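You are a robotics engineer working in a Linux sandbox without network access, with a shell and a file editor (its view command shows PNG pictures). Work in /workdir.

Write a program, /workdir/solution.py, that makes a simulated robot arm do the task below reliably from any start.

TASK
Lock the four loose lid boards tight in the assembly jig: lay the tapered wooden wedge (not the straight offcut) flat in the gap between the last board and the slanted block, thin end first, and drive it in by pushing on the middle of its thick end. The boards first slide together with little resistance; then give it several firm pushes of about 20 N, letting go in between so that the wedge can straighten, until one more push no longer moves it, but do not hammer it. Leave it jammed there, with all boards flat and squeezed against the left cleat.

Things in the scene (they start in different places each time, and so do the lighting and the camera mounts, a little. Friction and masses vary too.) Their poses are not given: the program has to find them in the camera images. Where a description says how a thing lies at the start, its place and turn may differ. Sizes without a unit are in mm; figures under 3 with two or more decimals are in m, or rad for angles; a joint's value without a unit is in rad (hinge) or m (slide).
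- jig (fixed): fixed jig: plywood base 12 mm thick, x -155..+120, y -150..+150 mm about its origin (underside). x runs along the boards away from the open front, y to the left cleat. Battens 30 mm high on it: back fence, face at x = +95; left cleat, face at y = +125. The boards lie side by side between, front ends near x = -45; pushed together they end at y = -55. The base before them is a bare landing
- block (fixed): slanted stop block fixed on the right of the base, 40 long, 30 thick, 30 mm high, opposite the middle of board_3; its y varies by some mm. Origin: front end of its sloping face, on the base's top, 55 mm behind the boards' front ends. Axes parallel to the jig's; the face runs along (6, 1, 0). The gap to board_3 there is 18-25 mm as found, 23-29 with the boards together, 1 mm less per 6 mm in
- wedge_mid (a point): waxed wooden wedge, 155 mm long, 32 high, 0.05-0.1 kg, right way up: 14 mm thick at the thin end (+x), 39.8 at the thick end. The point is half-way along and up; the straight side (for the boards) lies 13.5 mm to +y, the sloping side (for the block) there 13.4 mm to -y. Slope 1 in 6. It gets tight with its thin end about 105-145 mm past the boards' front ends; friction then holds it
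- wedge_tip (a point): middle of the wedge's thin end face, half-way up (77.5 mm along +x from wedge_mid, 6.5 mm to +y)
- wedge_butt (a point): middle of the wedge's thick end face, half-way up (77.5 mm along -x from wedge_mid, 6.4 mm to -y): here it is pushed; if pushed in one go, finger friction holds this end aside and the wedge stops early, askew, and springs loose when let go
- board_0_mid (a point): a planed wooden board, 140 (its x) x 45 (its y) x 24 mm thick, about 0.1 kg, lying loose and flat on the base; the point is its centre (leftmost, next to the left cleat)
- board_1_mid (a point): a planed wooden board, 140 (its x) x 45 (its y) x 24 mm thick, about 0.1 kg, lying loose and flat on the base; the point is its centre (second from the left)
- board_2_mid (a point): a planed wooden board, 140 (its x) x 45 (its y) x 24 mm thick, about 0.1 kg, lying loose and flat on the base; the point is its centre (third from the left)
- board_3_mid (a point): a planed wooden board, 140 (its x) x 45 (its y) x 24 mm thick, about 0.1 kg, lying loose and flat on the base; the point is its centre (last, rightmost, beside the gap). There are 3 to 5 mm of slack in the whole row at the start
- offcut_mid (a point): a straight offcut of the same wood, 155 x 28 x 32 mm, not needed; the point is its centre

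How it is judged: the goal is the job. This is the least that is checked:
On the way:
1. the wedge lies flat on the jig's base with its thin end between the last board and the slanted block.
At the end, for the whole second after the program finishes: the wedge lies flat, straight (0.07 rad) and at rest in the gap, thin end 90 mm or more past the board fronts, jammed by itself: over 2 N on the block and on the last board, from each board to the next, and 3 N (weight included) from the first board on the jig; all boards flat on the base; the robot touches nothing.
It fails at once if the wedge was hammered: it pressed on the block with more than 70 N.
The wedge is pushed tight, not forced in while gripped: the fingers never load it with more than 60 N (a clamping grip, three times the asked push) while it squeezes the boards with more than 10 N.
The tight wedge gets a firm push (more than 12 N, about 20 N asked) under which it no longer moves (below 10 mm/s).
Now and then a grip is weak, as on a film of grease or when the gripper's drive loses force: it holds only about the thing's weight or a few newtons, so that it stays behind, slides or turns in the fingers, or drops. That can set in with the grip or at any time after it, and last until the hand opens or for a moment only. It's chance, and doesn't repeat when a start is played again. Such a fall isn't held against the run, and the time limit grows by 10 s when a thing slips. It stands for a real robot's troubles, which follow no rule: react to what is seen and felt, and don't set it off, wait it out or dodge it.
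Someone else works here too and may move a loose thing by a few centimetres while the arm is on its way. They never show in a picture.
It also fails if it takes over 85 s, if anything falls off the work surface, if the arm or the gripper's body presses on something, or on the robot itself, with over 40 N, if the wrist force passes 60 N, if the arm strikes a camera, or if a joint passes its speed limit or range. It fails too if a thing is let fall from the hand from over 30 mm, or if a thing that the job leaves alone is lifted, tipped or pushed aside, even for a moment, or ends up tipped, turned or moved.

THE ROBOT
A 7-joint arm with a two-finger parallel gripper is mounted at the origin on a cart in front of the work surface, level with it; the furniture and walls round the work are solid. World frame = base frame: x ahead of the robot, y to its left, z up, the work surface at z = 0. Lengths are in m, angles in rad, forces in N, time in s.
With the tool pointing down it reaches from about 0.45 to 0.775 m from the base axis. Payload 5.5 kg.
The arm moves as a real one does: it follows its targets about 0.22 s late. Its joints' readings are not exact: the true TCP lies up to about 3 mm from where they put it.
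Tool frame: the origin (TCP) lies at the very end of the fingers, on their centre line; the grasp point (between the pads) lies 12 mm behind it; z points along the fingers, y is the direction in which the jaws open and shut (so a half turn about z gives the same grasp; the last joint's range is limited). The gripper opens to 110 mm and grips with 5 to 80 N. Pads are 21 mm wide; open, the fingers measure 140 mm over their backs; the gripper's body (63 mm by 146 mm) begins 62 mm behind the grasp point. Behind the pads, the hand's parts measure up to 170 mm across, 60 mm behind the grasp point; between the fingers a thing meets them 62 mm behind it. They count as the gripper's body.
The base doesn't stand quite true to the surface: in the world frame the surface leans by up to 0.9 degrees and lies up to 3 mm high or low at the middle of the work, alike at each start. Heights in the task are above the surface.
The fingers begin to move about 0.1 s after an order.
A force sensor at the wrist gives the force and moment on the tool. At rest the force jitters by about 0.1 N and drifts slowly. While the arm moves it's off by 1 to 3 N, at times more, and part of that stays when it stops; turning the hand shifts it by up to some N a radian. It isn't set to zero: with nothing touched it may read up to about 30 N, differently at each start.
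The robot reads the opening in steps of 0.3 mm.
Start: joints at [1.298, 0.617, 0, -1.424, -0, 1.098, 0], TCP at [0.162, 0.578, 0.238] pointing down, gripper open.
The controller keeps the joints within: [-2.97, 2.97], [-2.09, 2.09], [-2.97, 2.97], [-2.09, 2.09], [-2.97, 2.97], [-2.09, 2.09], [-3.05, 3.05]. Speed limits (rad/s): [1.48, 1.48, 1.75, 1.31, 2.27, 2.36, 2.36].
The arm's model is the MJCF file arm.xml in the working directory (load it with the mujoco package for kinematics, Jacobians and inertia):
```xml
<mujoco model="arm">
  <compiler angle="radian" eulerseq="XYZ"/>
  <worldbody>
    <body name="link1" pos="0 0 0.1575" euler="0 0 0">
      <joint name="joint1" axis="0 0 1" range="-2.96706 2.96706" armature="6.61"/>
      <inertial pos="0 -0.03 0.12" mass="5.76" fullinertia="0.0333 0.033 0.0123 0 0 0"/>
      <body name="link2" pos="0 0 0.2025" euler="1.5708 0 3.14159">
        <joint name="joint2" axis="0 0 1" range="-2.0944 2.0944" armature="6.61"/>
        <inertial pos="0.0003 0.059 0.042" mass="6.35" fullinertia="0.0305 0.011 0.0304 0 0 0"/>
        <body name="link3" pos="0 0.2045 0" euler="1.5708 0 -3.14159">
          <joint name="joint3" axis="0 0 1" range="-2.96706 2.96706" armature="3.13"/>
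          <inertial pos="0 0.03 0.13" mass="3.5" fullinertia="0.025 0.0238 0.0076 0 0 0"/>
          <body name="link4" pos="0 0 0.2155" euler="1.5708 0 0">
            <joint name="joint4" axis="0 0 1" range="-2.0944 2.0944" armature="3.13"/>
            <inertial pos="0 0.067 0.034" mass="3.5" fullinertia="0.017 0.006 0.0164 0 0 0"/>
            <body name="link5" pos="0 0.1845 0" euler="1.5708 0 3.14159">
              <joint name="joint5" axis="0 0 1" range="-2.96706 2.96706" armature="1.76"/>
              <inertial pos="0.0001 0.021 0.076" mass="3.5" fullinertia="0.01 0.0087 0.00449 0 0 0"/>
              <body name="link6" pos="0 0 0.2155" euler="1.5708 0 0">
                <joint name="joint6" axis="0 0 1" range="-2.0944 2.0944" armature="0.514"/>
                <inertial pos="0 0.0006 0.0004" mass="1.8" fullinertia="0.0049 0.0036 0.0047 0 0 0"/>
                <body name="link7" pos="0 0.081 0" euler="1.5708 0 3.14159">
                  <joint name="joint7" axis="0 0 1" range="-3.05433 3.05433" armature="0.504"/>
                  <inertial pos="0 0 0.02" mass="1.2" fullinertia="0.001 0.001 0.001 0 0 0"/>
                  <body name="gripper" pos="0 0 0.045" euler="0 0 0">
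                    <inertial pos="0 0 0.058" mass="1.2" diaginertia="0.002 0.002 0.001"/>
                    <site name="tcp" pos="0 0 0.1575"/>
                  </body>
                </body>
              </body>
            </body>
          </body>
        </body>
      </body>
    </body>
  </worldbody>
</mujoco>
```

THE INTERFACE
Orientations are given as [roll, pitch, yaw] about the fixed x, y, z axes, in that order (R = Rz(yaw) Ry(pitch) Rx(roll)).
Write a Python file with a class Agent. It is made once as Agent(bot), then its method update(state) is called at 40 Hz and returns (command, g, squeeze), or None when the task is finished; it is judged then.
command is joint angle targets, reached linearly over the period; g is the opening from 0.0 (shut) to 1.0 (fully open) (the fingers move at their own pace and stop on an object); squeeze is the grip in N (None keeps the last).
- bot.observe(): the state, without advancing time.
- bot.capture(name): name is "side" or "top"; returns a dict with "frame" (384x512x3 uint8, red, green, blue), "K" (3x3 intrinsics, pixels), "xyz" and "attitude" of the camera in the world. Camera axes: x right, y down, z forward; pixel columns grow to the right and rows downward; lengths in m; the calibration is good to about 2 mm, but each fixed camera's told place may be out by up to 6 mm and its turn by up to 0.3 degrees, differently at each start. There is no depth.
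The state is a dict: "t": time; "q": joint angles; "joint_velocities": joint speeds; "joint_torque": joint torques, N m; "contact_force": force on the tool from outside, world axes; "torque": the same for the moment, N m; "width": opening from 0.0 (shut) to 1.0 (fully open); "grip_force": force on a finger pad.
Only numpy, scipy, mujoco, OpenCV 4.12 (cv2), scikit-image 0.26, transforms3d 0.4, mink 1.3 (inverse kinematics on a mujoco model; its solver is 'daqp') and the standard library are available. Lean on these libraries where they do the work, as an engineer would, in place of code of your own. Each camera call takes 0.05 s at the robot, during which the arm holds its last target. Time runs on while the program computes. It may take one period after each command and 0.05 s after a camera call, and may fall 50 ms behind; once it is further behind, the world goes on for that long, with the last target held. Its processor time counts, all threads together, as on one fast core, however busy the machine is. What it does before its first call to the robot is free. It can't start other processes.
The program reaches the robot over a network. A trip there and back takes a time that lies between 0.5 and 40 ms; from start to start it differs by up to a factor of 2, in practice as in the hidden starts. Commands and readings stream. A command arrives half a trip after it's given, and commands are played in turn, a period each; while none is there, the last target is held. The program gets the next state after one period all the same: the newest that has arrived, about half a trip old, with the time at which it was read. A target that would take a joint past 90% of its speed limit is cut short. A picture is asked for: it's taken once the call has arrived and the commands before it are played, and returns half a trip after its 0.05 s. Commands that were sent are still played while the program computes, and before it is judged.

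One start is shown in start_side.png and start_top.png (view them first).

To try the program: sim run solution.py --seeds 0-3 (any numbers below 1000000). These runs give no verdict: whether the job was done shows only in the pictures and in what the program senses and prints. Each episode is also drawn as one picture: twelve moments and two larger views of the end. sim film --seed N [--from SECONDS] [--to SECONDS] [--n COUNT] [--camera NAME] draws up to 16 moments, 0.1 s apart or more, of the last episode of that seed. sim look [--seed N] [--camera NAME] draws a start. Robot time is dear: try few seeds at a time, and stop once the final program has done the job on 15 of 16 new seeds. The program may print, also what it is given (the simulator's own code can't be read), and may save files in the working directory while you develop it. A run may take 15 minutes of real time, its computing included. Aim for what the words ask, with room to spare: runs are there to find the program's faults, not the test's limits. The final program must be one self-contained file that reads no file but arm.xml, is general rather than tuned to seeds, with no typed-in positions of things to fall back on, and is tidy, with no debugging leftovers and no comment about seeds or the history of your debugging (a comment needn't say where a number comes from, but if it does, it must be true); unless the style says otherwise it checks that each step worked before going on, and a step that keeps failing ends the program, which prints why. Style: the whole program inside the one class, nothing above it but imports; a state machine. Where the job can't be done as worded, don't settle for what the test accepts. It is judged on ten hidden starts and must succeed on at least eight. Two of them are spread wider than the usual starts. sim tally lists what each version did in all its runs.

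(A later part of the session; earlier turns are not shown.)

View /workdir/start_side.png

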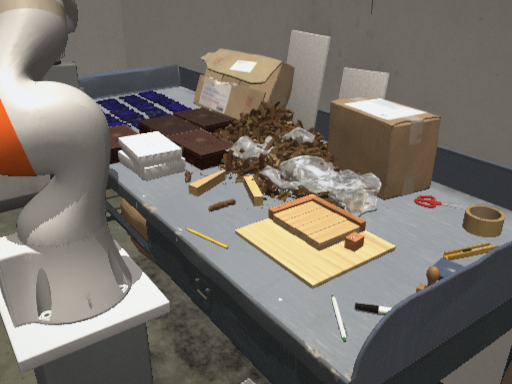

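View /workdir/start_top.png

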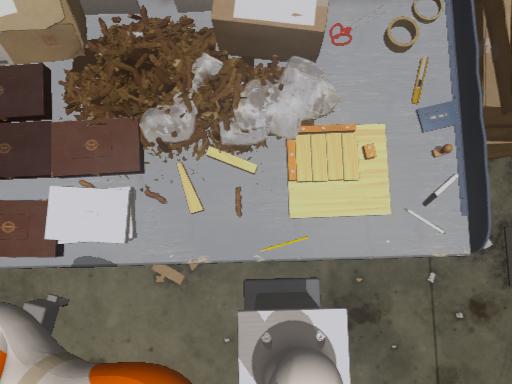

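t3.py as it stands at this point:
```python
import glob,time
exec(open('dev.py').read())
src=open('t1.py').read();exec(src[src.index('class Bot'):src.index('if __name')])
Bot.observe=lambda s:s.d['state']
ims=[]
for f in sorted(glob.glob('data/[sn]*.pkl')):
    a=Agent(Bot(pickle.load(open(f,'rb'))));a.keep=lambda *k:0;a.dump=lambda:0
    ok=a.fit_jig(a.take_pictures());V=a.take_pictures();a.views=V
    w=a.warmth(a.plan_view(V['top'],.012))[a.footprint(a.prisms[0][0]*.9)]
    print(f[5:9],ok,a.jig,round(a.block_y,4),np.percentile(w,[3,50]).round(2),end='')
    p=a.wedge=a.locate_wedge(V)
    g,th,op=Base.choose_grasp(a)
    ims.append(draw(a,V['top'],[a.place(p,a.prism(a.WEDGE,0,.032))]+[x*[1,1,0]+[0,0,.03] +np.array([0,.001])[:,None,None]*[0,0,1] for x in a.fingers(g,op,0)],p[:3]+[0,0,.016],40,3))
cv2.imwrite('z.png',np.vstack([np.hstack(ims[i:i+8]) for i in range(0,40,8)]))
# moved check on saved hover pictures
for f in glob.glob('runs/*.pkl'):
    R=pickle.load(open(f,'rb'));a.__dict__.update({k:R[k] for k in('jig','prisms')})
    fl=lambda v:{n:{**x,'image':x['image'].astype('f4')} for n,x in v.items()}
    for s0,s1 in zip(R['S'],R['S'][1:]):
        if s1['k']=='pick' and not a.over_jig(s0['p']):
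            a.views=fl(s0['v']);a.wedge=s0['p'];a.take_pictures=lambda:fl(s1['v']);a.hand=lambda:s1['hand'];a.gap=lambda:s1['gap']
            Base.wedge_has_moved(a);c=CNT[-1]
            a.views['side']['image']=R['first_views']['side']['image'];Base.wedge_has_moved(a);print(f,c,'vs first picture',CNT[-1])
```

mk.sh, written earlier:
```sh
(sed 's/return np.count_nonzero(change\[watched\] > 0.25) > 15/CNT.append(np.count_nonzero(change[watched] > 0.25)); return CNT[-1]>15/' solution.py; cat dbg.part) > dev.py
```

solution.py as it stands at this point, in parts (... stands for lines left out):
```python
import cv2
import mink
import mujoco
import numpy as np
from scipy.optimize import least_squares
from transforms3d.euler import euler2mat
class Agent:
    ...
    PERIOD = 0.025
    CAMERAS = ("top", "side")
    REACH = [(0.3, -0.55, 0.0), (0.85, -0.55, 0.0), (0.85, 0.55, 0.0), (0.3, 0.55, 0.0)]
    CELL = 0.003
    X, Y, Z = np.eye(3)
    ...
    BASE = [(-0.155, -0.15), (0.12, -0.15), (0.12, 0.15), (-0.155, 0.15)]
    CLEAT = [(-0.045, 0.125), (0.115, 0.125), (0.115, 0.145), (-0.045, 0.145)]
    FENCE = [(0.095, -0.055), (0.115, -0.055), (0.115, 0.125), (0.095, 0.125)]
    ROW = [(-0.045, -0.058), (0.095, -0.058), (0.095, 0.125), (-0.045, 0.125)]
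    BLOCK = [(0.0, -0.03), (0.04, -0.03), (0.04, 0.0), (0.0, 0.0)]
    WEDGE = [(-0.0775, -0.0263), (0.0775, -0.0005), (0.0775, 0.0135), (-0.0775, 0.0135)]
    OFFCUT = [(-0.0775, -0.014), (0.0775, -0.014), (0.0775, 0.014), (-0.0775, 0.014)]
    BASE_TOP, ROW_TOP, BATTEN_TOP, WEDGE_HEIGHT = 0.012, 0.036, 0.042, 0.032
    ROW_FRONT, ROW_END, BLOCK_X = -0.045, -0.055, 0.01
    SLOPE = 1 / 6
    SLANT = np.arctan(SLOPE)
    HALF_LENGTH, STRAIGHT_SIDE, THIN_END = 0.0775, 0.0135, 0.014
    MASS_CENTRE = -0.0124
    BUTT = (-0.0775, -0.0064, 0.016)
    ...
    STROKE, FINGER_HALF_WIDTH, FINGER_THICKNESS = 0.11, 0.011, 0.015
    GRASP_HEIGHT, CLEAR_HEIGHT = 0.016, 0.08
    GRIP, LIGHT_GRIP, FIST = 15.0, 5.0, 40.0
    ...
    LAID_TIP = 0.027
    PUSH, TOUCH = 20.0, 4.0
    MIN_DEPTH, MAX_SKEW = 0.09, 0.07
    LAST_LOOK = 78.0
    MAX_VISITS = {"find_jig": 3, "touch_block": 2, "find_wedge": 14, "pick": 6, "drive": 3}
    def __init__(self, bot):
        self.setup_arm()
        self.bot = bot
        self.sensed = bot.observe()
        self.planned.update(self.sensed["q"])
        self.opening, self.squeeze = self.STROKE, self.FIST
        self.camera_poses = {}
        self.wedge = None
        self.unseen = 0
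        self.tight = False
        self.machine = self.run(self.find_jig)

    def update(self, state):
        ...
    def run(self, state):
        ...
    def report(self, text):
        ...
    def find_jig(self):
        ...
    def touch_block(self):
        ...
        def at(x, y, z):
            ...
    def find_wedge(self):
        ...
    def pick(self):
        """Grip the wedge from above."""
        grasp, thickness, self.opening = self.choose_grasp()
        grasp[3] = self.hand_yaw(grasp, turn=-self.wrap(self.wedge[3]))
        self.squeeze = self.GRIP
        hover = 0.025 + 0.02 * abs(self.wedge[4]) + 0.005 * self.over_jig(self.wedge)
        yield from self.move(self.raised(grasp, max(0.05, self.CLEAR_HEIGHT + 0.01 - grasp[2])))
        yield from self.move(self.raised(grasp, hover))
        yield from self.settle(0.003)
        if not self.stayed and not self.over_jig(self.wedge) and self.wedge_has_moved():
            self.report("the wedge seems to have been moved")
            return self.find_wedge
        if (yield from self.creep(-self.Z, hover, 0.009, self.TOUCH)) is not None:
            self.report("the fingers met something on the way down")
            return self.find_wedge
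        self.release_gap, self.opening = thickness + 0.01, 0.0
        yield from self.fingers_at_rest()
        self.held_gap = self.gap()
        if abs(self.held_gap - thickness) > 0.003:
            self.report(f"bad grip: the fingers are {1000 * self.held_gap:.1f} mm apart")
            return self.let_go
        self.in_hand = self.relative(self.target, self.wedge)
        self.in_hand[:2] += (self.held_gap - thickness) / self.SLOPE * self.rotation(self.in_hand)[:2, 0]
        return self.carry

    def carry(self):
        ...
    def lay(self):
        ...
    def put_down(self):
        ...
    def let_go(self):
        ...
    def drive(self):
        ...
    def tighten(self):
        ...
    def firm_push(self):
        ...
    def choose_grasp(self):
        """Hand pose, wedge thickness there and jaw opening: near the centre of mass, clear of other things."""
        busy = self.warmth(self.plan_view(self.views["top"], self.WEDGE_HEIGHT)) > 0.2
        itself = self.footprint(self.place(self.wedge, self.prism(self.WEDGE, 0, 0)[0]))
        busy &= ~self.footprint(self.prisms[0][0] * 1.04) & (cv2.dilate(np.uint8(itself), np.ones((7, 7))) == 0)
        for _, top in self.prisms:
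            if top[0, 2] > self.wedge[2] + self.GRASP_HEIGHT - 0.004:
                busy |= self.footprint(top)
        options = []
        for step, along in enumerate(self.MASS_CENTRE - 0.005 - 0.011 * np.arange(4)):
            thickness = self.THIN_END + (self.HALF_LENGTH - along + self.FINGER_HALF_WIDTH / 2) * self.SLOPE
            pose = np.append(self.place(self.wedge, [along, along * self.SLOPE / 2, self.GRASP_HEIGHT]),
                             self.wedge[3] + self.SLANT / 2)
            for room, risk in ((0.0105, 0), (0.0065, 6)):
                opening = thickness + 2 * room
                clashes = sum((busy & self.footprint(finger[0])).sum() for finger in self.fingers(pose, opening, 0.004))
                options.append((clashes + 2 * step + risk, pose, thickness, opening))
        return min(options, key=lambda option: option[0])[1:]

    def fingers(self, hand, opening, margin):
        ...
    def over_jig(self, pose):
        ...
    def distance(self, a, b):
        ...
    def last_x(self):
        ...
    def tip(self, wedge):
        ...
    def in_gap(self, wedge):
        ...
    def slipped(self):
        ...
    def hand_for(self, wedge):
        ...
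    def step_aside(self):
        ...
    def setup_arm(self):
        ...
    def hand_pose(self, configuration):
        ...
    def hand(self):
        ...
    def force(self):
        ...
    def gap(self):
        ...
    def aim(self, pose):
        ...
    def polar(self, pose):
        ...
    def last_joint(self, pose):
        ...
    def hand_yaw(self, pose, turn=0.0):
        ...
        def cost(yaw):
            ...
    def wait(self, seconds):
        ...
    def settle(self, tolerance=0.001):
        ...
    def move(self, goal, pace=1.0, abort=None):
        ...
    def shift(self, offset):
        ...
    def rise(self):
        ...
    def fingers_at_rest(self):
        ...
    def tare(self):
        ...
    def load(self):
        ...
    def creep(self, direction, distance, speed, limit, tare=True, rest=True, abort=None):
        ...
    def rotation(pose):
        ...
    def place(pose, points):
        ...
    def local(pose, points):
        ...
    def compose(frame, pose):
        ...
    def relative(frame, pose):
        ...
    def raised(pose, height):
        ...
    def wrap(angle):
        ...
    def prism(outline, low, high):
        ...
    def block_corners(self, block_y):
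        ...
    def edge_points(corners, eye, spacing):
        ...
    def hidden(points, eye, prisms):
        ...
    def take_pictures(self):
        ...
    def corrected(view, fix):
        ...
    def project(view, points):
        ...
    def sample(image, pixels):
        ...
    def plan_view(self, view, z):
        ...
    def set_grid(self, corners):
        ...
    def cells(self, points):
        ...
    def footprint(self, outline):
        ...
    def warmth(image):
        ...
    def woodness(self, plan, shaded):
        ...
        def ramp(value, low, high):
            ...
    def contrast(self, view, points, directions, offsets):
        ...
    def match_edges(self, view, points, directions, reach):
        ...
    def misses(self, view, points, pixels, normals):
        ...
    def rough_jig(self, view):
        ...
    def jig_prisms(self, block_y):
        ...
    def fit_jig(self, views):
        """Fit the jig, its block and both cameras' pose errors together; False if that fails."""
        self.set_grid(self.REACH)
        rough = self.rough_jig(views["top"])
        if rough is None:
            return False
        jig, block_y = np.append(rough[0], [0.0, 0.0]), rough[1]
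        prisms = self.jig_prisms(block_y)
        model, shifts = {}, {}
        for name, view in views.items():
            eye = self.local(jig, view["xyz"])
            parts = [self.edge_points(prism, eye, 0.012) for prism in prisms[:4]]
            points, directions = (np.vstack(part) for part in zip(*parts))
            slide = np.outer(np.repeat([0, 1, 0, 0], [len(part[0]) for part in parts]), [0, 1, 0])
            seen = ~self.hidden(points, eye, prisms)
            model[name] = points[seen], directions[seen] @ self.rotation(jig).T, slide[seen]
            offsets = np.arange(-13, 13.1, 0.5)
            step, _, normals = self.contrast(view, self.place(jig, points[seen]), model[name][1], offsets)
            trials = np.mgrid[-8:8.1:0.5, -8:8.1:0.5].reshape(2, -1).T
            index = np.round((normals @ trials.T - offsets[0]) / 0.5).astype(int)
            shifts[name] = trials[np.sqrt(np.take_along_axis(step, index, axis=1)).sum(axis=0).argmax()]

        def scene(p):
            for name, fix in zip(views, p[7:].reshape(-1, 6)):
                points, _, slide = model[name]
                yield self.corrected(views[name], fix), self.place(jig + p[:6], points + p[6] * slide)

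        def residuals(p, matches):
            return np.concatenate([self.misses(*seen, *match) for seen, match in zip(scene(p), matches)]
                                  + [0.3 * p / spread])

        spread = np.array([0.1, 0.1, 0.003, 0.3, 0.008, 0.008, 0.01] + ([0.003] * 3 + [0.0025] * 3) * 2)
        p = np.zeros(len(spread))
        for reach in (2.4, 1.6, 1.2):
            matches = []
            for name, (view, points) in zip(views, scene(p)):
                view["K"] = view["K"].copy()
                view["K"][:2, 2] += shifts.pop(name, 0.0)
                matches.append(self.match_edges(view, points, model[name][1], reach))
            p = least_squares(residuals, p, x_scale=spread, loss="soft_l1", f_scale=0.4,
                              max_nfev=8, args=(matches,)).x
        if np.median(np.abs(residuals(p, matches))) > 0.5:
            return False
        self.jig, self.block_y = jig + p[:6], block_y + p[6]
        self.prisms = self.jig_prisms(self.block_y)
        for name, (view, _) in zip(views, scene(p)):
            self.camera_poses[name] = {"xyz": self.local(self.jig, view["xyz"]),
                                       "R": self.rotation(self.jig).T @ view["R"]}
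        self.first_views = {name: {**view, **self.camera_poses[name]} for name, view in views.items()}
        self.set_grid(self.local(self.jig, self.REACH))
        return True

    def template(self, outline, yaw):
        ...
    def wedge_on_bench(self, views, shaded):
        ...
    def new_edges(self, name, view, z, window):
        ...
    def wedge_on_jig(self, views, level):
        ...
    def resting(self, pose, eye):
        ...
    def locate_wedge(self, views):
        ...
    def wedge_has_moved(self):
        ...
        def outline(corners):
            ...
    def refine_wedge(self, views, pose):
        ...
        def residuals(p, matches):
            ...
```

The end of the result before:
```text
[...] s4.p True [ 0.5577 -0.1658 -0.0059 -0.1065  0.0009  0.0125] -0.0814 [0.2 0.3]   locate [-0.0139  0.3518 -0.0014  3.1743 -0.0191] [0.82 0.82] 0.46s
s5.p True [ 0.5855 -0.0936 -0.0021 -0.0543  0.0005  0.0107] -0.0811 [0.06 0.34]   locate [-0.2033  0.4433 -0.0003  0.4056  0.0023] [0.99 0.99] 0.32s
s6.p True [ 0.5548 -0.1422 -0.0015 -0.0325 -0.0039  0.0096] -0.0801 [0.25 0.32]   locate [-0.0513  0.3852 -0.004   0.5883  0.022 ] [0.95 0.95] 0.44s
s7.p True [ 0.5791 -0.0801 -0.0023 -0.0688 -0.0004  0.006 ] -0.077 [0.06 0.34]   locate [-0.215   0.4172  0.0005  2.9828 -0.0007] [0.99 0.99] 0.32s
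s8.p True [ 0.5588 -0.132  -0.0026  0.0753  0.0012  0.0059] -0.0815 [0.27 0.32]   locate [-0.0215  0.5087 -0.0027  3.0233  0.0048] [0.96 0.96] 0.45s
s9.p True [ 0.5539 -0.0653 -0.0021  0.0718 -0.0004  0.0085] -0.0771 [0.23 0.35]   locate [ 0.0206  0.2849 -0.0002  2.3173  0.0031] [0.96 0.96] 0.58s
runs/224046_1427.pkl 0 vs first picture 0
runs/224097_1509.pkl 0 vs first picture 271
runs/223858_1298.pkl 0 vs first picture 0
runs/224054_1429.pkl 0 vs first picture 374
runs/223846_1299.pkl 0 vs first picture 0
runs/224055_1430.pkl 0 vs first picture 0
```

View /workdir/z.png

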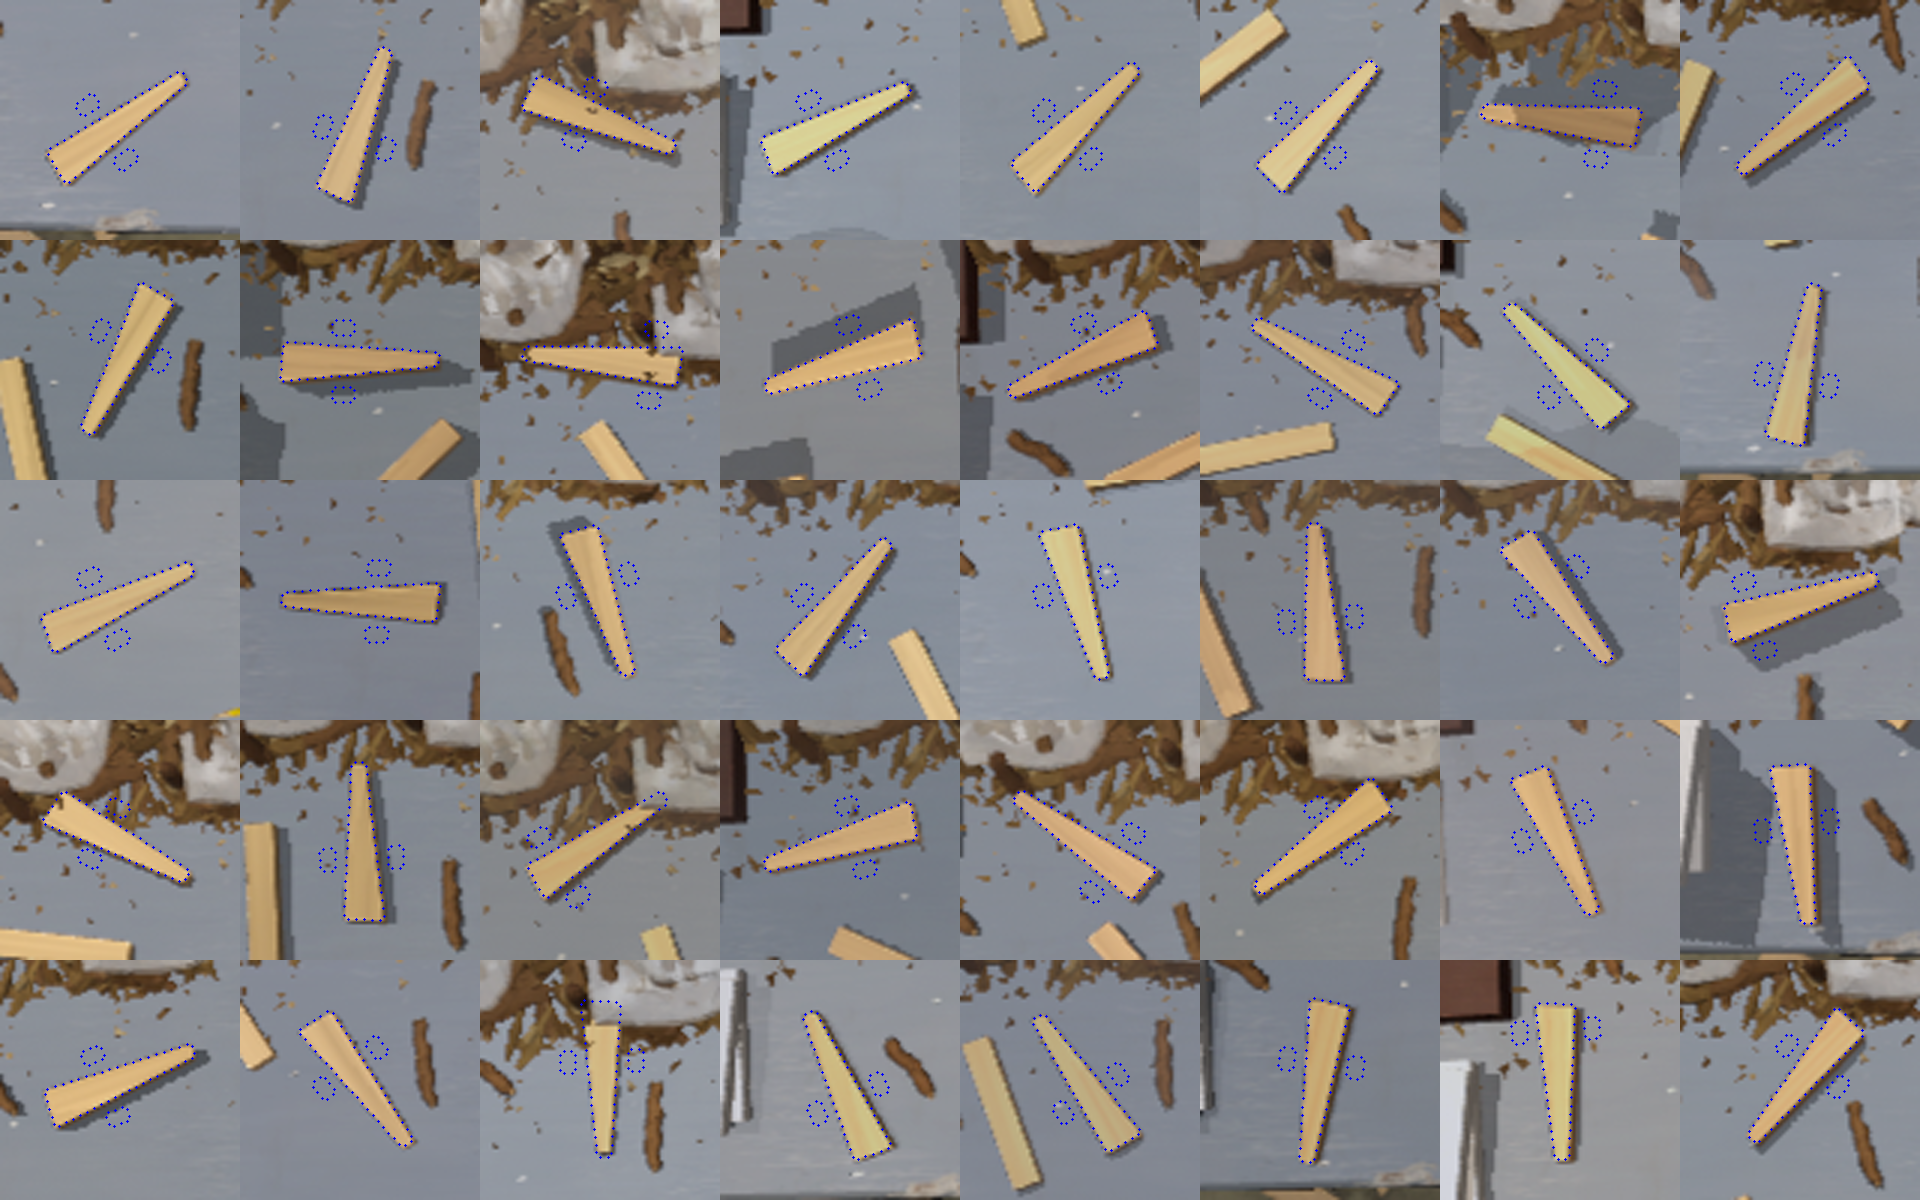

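```bash
cd /workdir; cat > t4.py <<'E'
import glob,time
exec(open('solution.py').read())
np.set_printoptions(precision=4,suppress=True,linewidth=200)
src=open('t1.py').read();exec(src[src.index('class Bot'):src.index('if __name')])
Bot.observe=lambda s:s.d['state']
ls=least_squares
def least_squares(f,x,**k):
    r=ls(f,x,**k);print('  ',r.nfev,r.status,round(r.cost,1),end='');return r
ims=[]
for n in (18,22,31,15,40):
    f=glob.glob('data/n%d_*'%n)[0]
    a=Agent(Bot(pickle.load(open(f,'rb'))));a.fit_jig(a.take_pictures());V=a.take_pictures();print(n,a.jig)
    if n in(18,22,31): ims.append(np.vstack([draw(a,V[n],a.prisms,np.array([-.02,0,.02]),65) for n in V]))
cv2.imwrite('z.png',np.hstack(ims))
E
python t4.py
```

View /workdir/z.png

```text
Traceback (most recent call last):
  File "/workdir/t4.py", line 12, in <module>
    a=Agent(Bot(pickle.load(open(f,'rb'))));a.fit_jig(a.take_pictures());V=a.take_pictures();print(n,a.jig)
                ^^^^^^
NameError: name 'pickle' is not defined. Did you forget to import 'pickle'?
```

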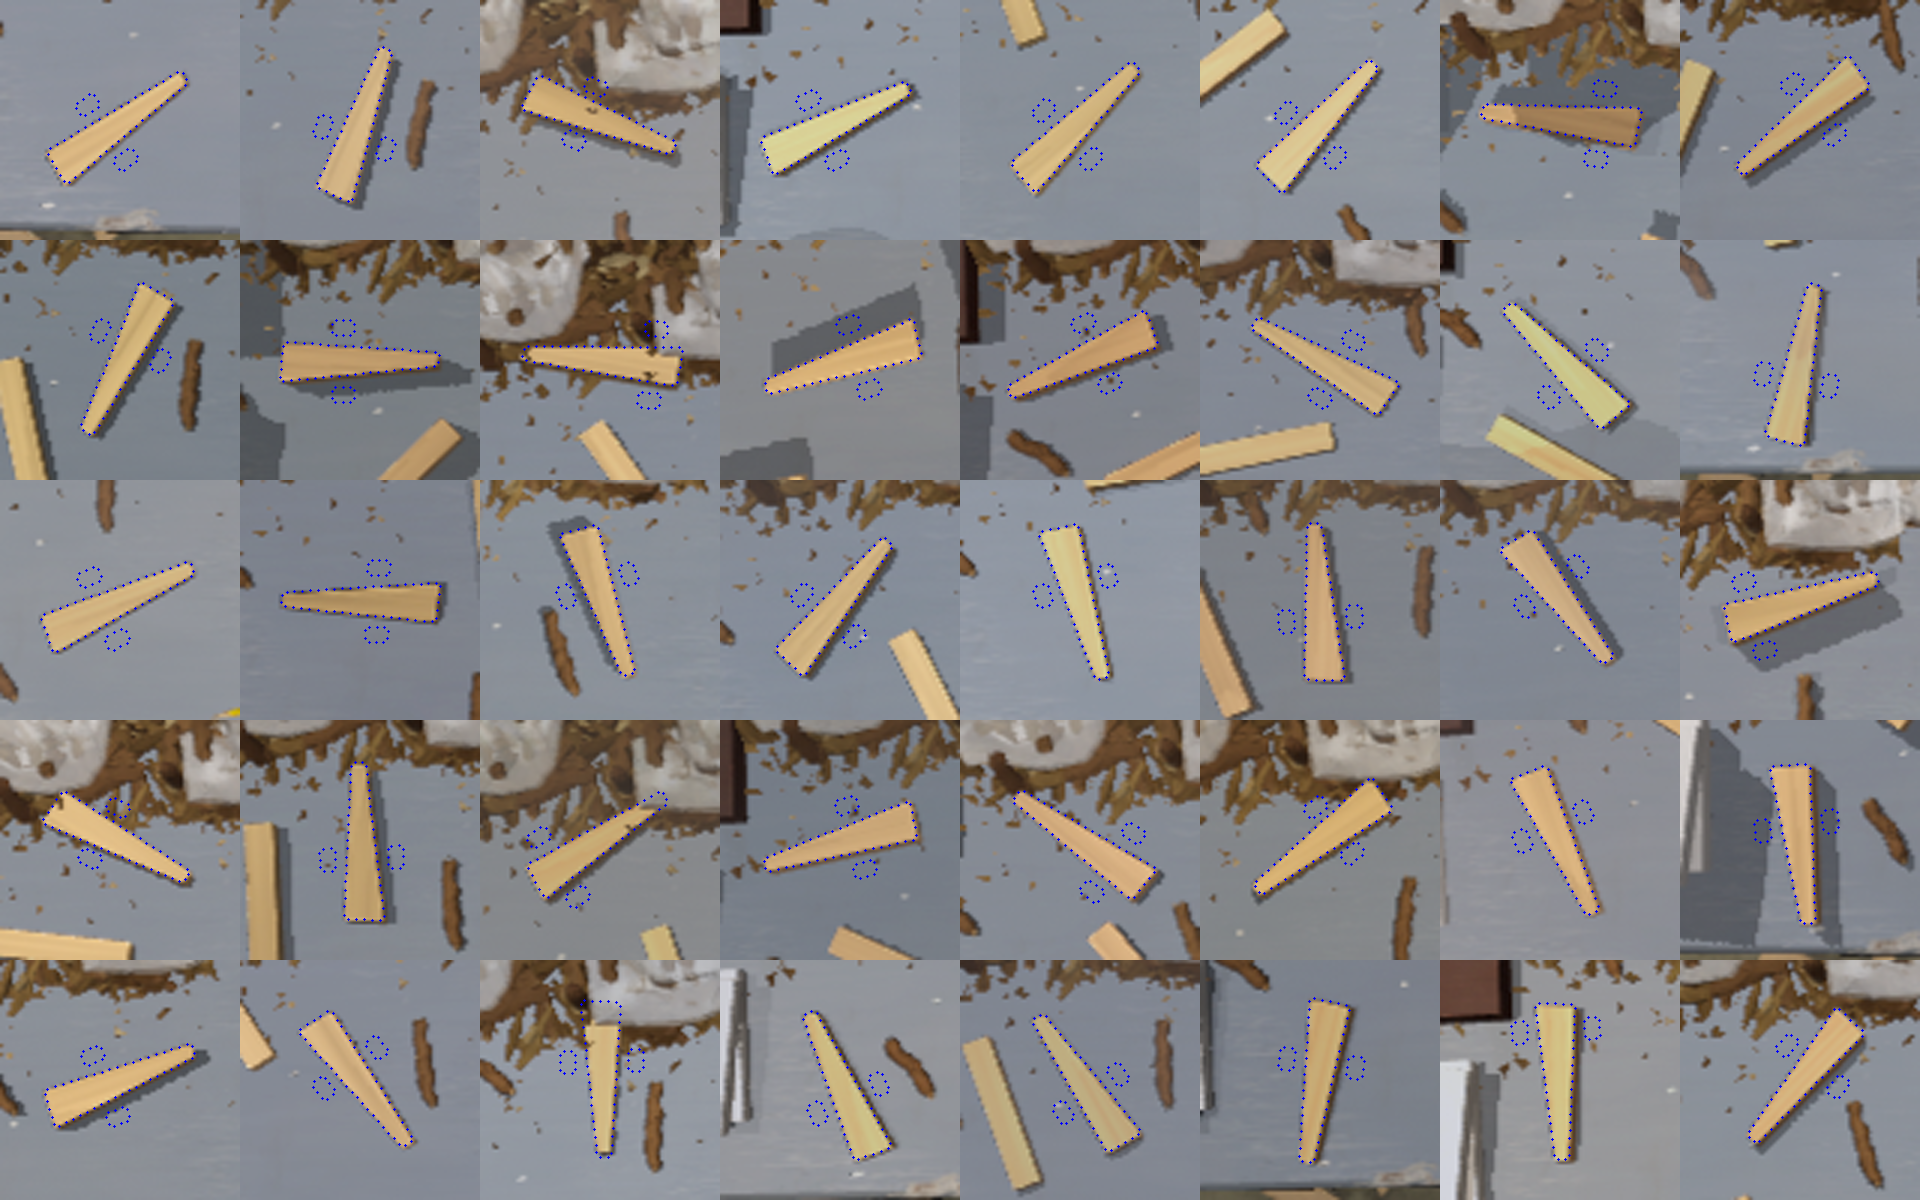

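```bash
cd /workdir; sed -i '1s/$/,pickle/' t4.py; python t4.py
```

View /workdir/z.png

```text
   8 0 61.9   6 2 36.0   5 2 24.418 [ 0.5878 -0.066  -0.0061 -0.0027 -0.0032 -0.0034]
   8 2 48.4   5 2 24.2   4 2 13.122 [ 0.5831 -0.1328 -0.0004  0.0001 -0.0003 -0.0002]
   8 2 56.1   5 2 32.6   5 2 20.831 [ 0.5764 -0.1615 -0.0038 -0.0341 -0.0046  0.0179]
   8 0 49.8   6 2 23.0   4 2 13.515 [ 0.5829 -0.1237 -0.0059 -0.1162  0.0018  0.0065]
   8 0 53.6   6 2 31.9   5 2 20.440 [ 0.5559 -0.0698 -0.0024  0.1094 -0.0035  0.0026]
```

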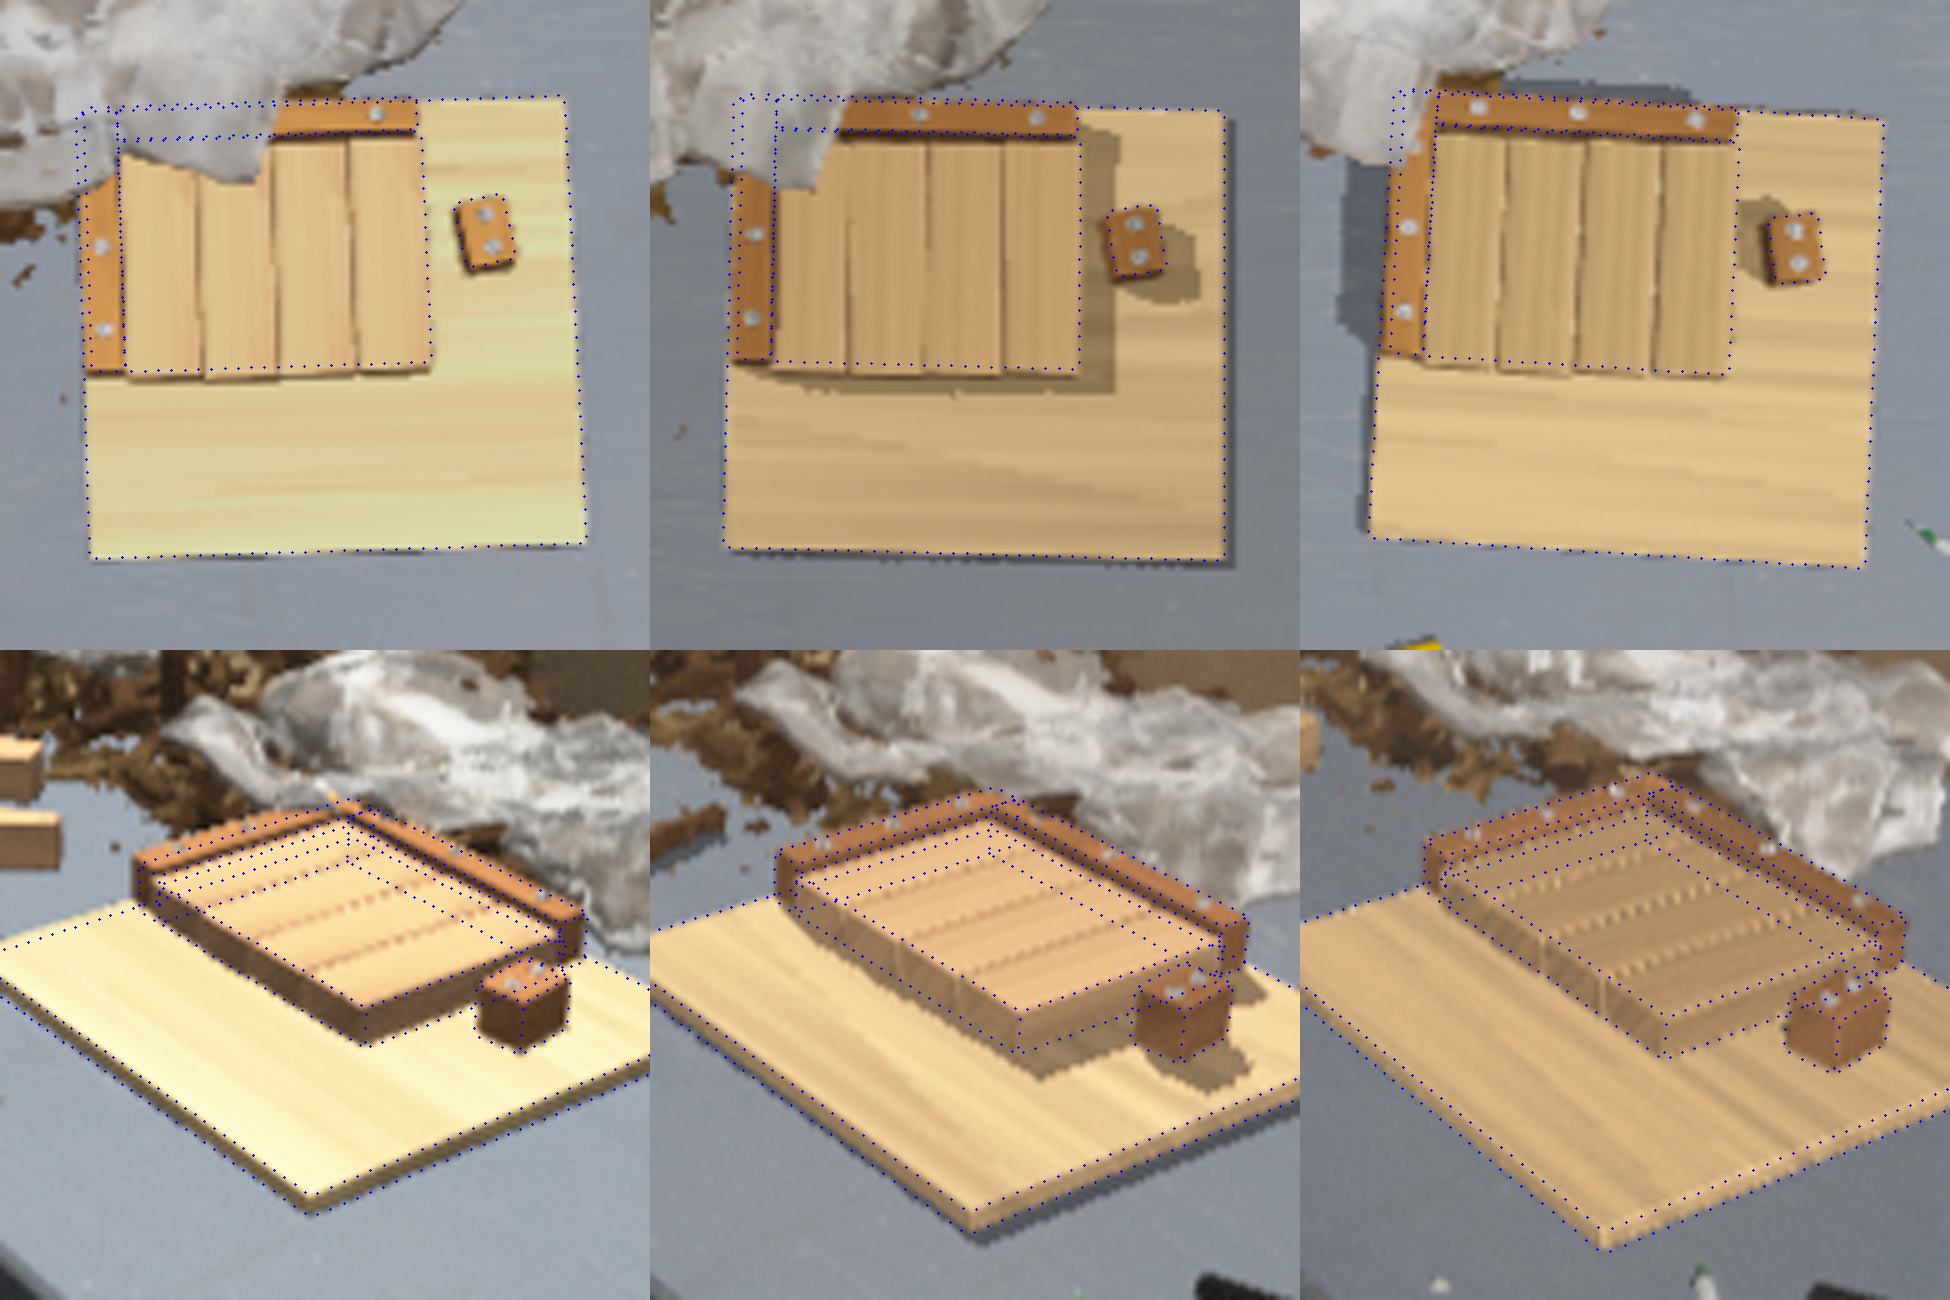

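```bash
cd /workdir; python - <<'E'
exec(open('ed.py').read())
rep("for reach in (2.4, 1.6, 1.2):","for reach in (2.4, 3.0, 3.0, 2.4, 1.6, 1.2):")
between("        busy = self.warmth","        options = []",'''        plan = self.plan_view(self.views["top"], self.WEDGE_HEIGHT)
        litter = cv2.morphologyEx(np.uint8(self.warmth(plan) > 0.2), cv2.MORPH_OPEN, np.ones((4, 4)))
        busy = litter * (0.3 + 3 * self.woodness(plan, False))
        itself = self.footprint(self.place(self.wedge, self.prism(self.WEDGE, 0, 0)[0]))
        busy[self.footprint(self.prisms[0][0] * 1.04) | (cv2.dilate(np.uint8(itself), np.ones((7, 7))) > 0)] = 0
        for _, top in self.prisms:
            if top[0, 2] > self.wedge[2] + self.GRASP_HEIGHT - 0.004:
                busy[self.footprint(top)] = 3
''')
between("            for room, risk","        return min(options",'''            for room, risk in ((0.0105, 0), (0.007, 6)):
                opening = thickness + 2 * (room + 0.003 * self.bumps)
                clashes = sum(busy[self.footprint(low)].sum() for low, _ in self.fingers(pose, opening, 0.004))
                options.append((clashes + 2 * abs(step - self.bumps) + risk, pose, thickness, opening))
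''')
rep("        self.unseen = 0\n","        self.unseen = self.bumps = 0\n")
rep('''on the way down")
''','''on the way down")
            self.bumps += 1
''')
save()
E
sh mk.sh; OMP_NUM_THREADS=1 python t3.py | head -40 | sed 's/[][]/ /g' | awk '{printf "%s roll %s z %s q %s | ", $1,$8,$15,$18; if(NR%4==0)print ""}'; sim run dev.py --seeds 2,5,6,7 | grep -v " end "
```

```text
n13_ roll 0.0025 z -0.0008 q 0.97 | n14_ roll 0.0057 z -0.0023 q 0.95 | n15_ roll 0.0069 z -0.0017 q 0.86 | n16_ roll 0.0092 z -0.001 q 0.96 | 
n17_ roll 0.0041 z -0.0001 q 0.98 | n18_ roll -0.004 z 0.0075 q 0.98 | n19_ roll 0.0108 z -0.0006 q 0.94 | n20_ roll 0.0054 z -0.001 q 0.88 | 
n21_ roll 0.0108 z -0. q 0.97 | n22_ roll 0.0001 z 0.0026 q 0.95 | n23_ roll 0.0097 z -0.0006 q 0.91 | n24_ roll 0.0092 z -0.0005 q 0.94 | 
n25_ roll 0.013 z -0.0016 q 0.95 | n26_ roll 0.0119 z 0.0009 q 0.94 | n27_ roll 0.0016 z -0.0035 q 0.98 | n28_ roll 0.0085 z -0.0006 q 0.98 | 
n29_ roll 0.004 z -0.0015 q 0.98 | n30_ roll 0.0082 z 0.0034 q 0.95 | n31_ roll 0.0186 z -0.0026 q 1. | n32_ roll 0.009 z 0.0004 q 0.98 | 
n33_ roll 0.0063 z -0.0017 q 0.98 | n34_ roll 0.0085 z -0.0026 q 0.98 | n35_ roll 0.008 z -0.0022 q 1. | n36_ roll 0.0215 z -0.0013 q 0.96 | 
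n37_ roll 0.005 z -0.0033 q 0.97 | n38_ roll 0.0074 z -0.0033 q 0.9 | n39_ roll 0.0108 z -0.0014 q 0.95 | n40_ roll 0.0042 z -0.0019 q 0.97 | 
s0.p roll 0.0141 z -0.003 q 0.98 | s1.p roll 0.0012 z -0.0025 q 0.96 | s10. roll 0.013 z -0.0018 q 0.98 | s11. roll 0.0031 z -0.0015 q 0.97 | 
s2.p roll 0.0181 z -0.0027 q 0.94 | s3.p roll 0.0005 z -0.001 q 0.99 | s4.p roll 0.0125 z -0.0021 q 0.82 | s5.p roll 0.0108 z -0.0005 q 0.99 | 
s6.p roll 0.0098 z -0.004 q 0.95 | s7.p roll 0.0084 z -0.0011 q 0.98 | s8.p roll 0.0009 z -0.0052 q 0.97 | s9.p roll 0.0094 z -0.0005 q 0.97 | 
seed 2: ran (56.23 s, 0.58 s of it while the program computed)
  peaks (forces smoothed over 0.04 s; joint_speed as a share of its limit): {'wrist_N': 22.02, 'joint_speed': 0.74}; upsets: ['wedge was moved 19 mm at 1.8 s']
  printed:
       locate [-0.0264  0.3108 -0.0025  5.1011 -0.0022] [0.91 0.91] 0.60s
    runs/224356_1906.pkl
       grasp thick 30.7 open 51.7
       moved False 0
       locate [-0.0523 -0.0727  0.0133  0.0275  0.0112] [0.89 0.89] 0.17s
     51.4 s  pushes gained (mm): 0.39 0.00 0.03
       F 19/1/3 20/-1/4 19/-2/2 19/-2/4 tip by touch 73.7 pred 60.5
       locate [-0.0036 -0.0672  0.0128  0.0059  0.003 ] [0.88 0.88] 0.17s
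     54.9 s  done: the wedge is tight, 119 mm past the board fronts
seed 5: ran (51.59 s, 0.5 s of it while the program computed)
  peaks (forces smoothed over 0.04 s; joint_speed as a share of its limit): {'wrist_N': 24.3, 'joint_speed': 0.73}
  printed:
       locate [-0.2033  0.4432 -0.0004  0.4075  0.0029] [0.99 0.99] 0.32s
    runs/224355_1910.pkl
       grasp thick 30.7 open 51.7
       moved False 0
       locate [-0.0499 -0.0723  0.0124  0.0078  0.0121] [0.8 0.8] 0.16s
     46.9 s  pushes gained (mm): 0.03 0.02 0.02
       F 19/-0/3 20/-1/5 20/-1/5 20/-1/5 tip by touch 84.0 pred 83.5
       locate [ 0.0081 -0.0666  0.0111  0.0107  0.0068] [0.79 0.79] 0.18s
     50.3 s  done: the wedge is tight, 131 mm past the board fronts
seed 6: ran (52.63 s, 0.51 s of it while the program computed)
  peaks (forces smoothed over 0.04 s; joint_speed as a share of its limit): {'wrist_N': 22.04, 'joint_speed': 0.73}
  printed:
       locate [-0.0512  0.3852 -0.0041  0.5885  0.0235] [0.96 0.96] 0.44s
    runs/224356_1908.pkl
       grasp thick 30.7 open 51.7
       moved False 0
       locate [-0.0518 -0.0737  0.013   6.2547  0.0078] [0.87 0.61] 0.16s
     47.8 s  pushes gained (mm): 0.03 0.03 0.02
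       F 20/0/4 19/-2/4 19/-2/4 20/-2/5 tip by touch 76.5 pred 77.4
       locate [-0.0007 -0.0691  0.0125  0.0038  0.0041] [0.88 0.88] 0.17s
     51.3 s  done: the wedge is tight, 122 mm past the board fronts
seed 7: ran (53.27 s, 0.42 s of it while the program computed)
  peaks (forces smoothed over 0.04 s; joint_speed as a share of its limit): {'wrist_N': 21.72, 'joint_speed': 0.76}
  printed:
       locate [-0.2135  0.4183 -0.0013  2.9807 -0.0022] [1. 1.] 0.35s
    runs/224356_1909.pkl
       grasp thick 30.7 open 51.7
       moved False 0
       locate [-0.0512 -0.0747  0.0138  6.2827 -0.0001] [0.87 0.66] 0.16s
     48.7 s  pushes gained (mm): 0.25 0.04 0.03
       F 19/1/4 20/-1/3 19/-1/2 19/-1/2 tip by touch 69.3 pred 60.8
       locate [-0.0076 -0.0696  0.0134  0.0055  0.0027] [0.81 0.81] 0.18s
     52.0 s  done: the wedge is tight, 115 mm past the board fronts
seed 2 drawn, picture: /workdir/pics/film_52_2.png
seed 5 drawn, picture: /workdir/pics/film_52_5.png
seed 6 drawn, picture: /workdir/pics/film_52_6.png
seed 7 drawn, picture: /workdir/pics/film_52_7.png
4 run
```

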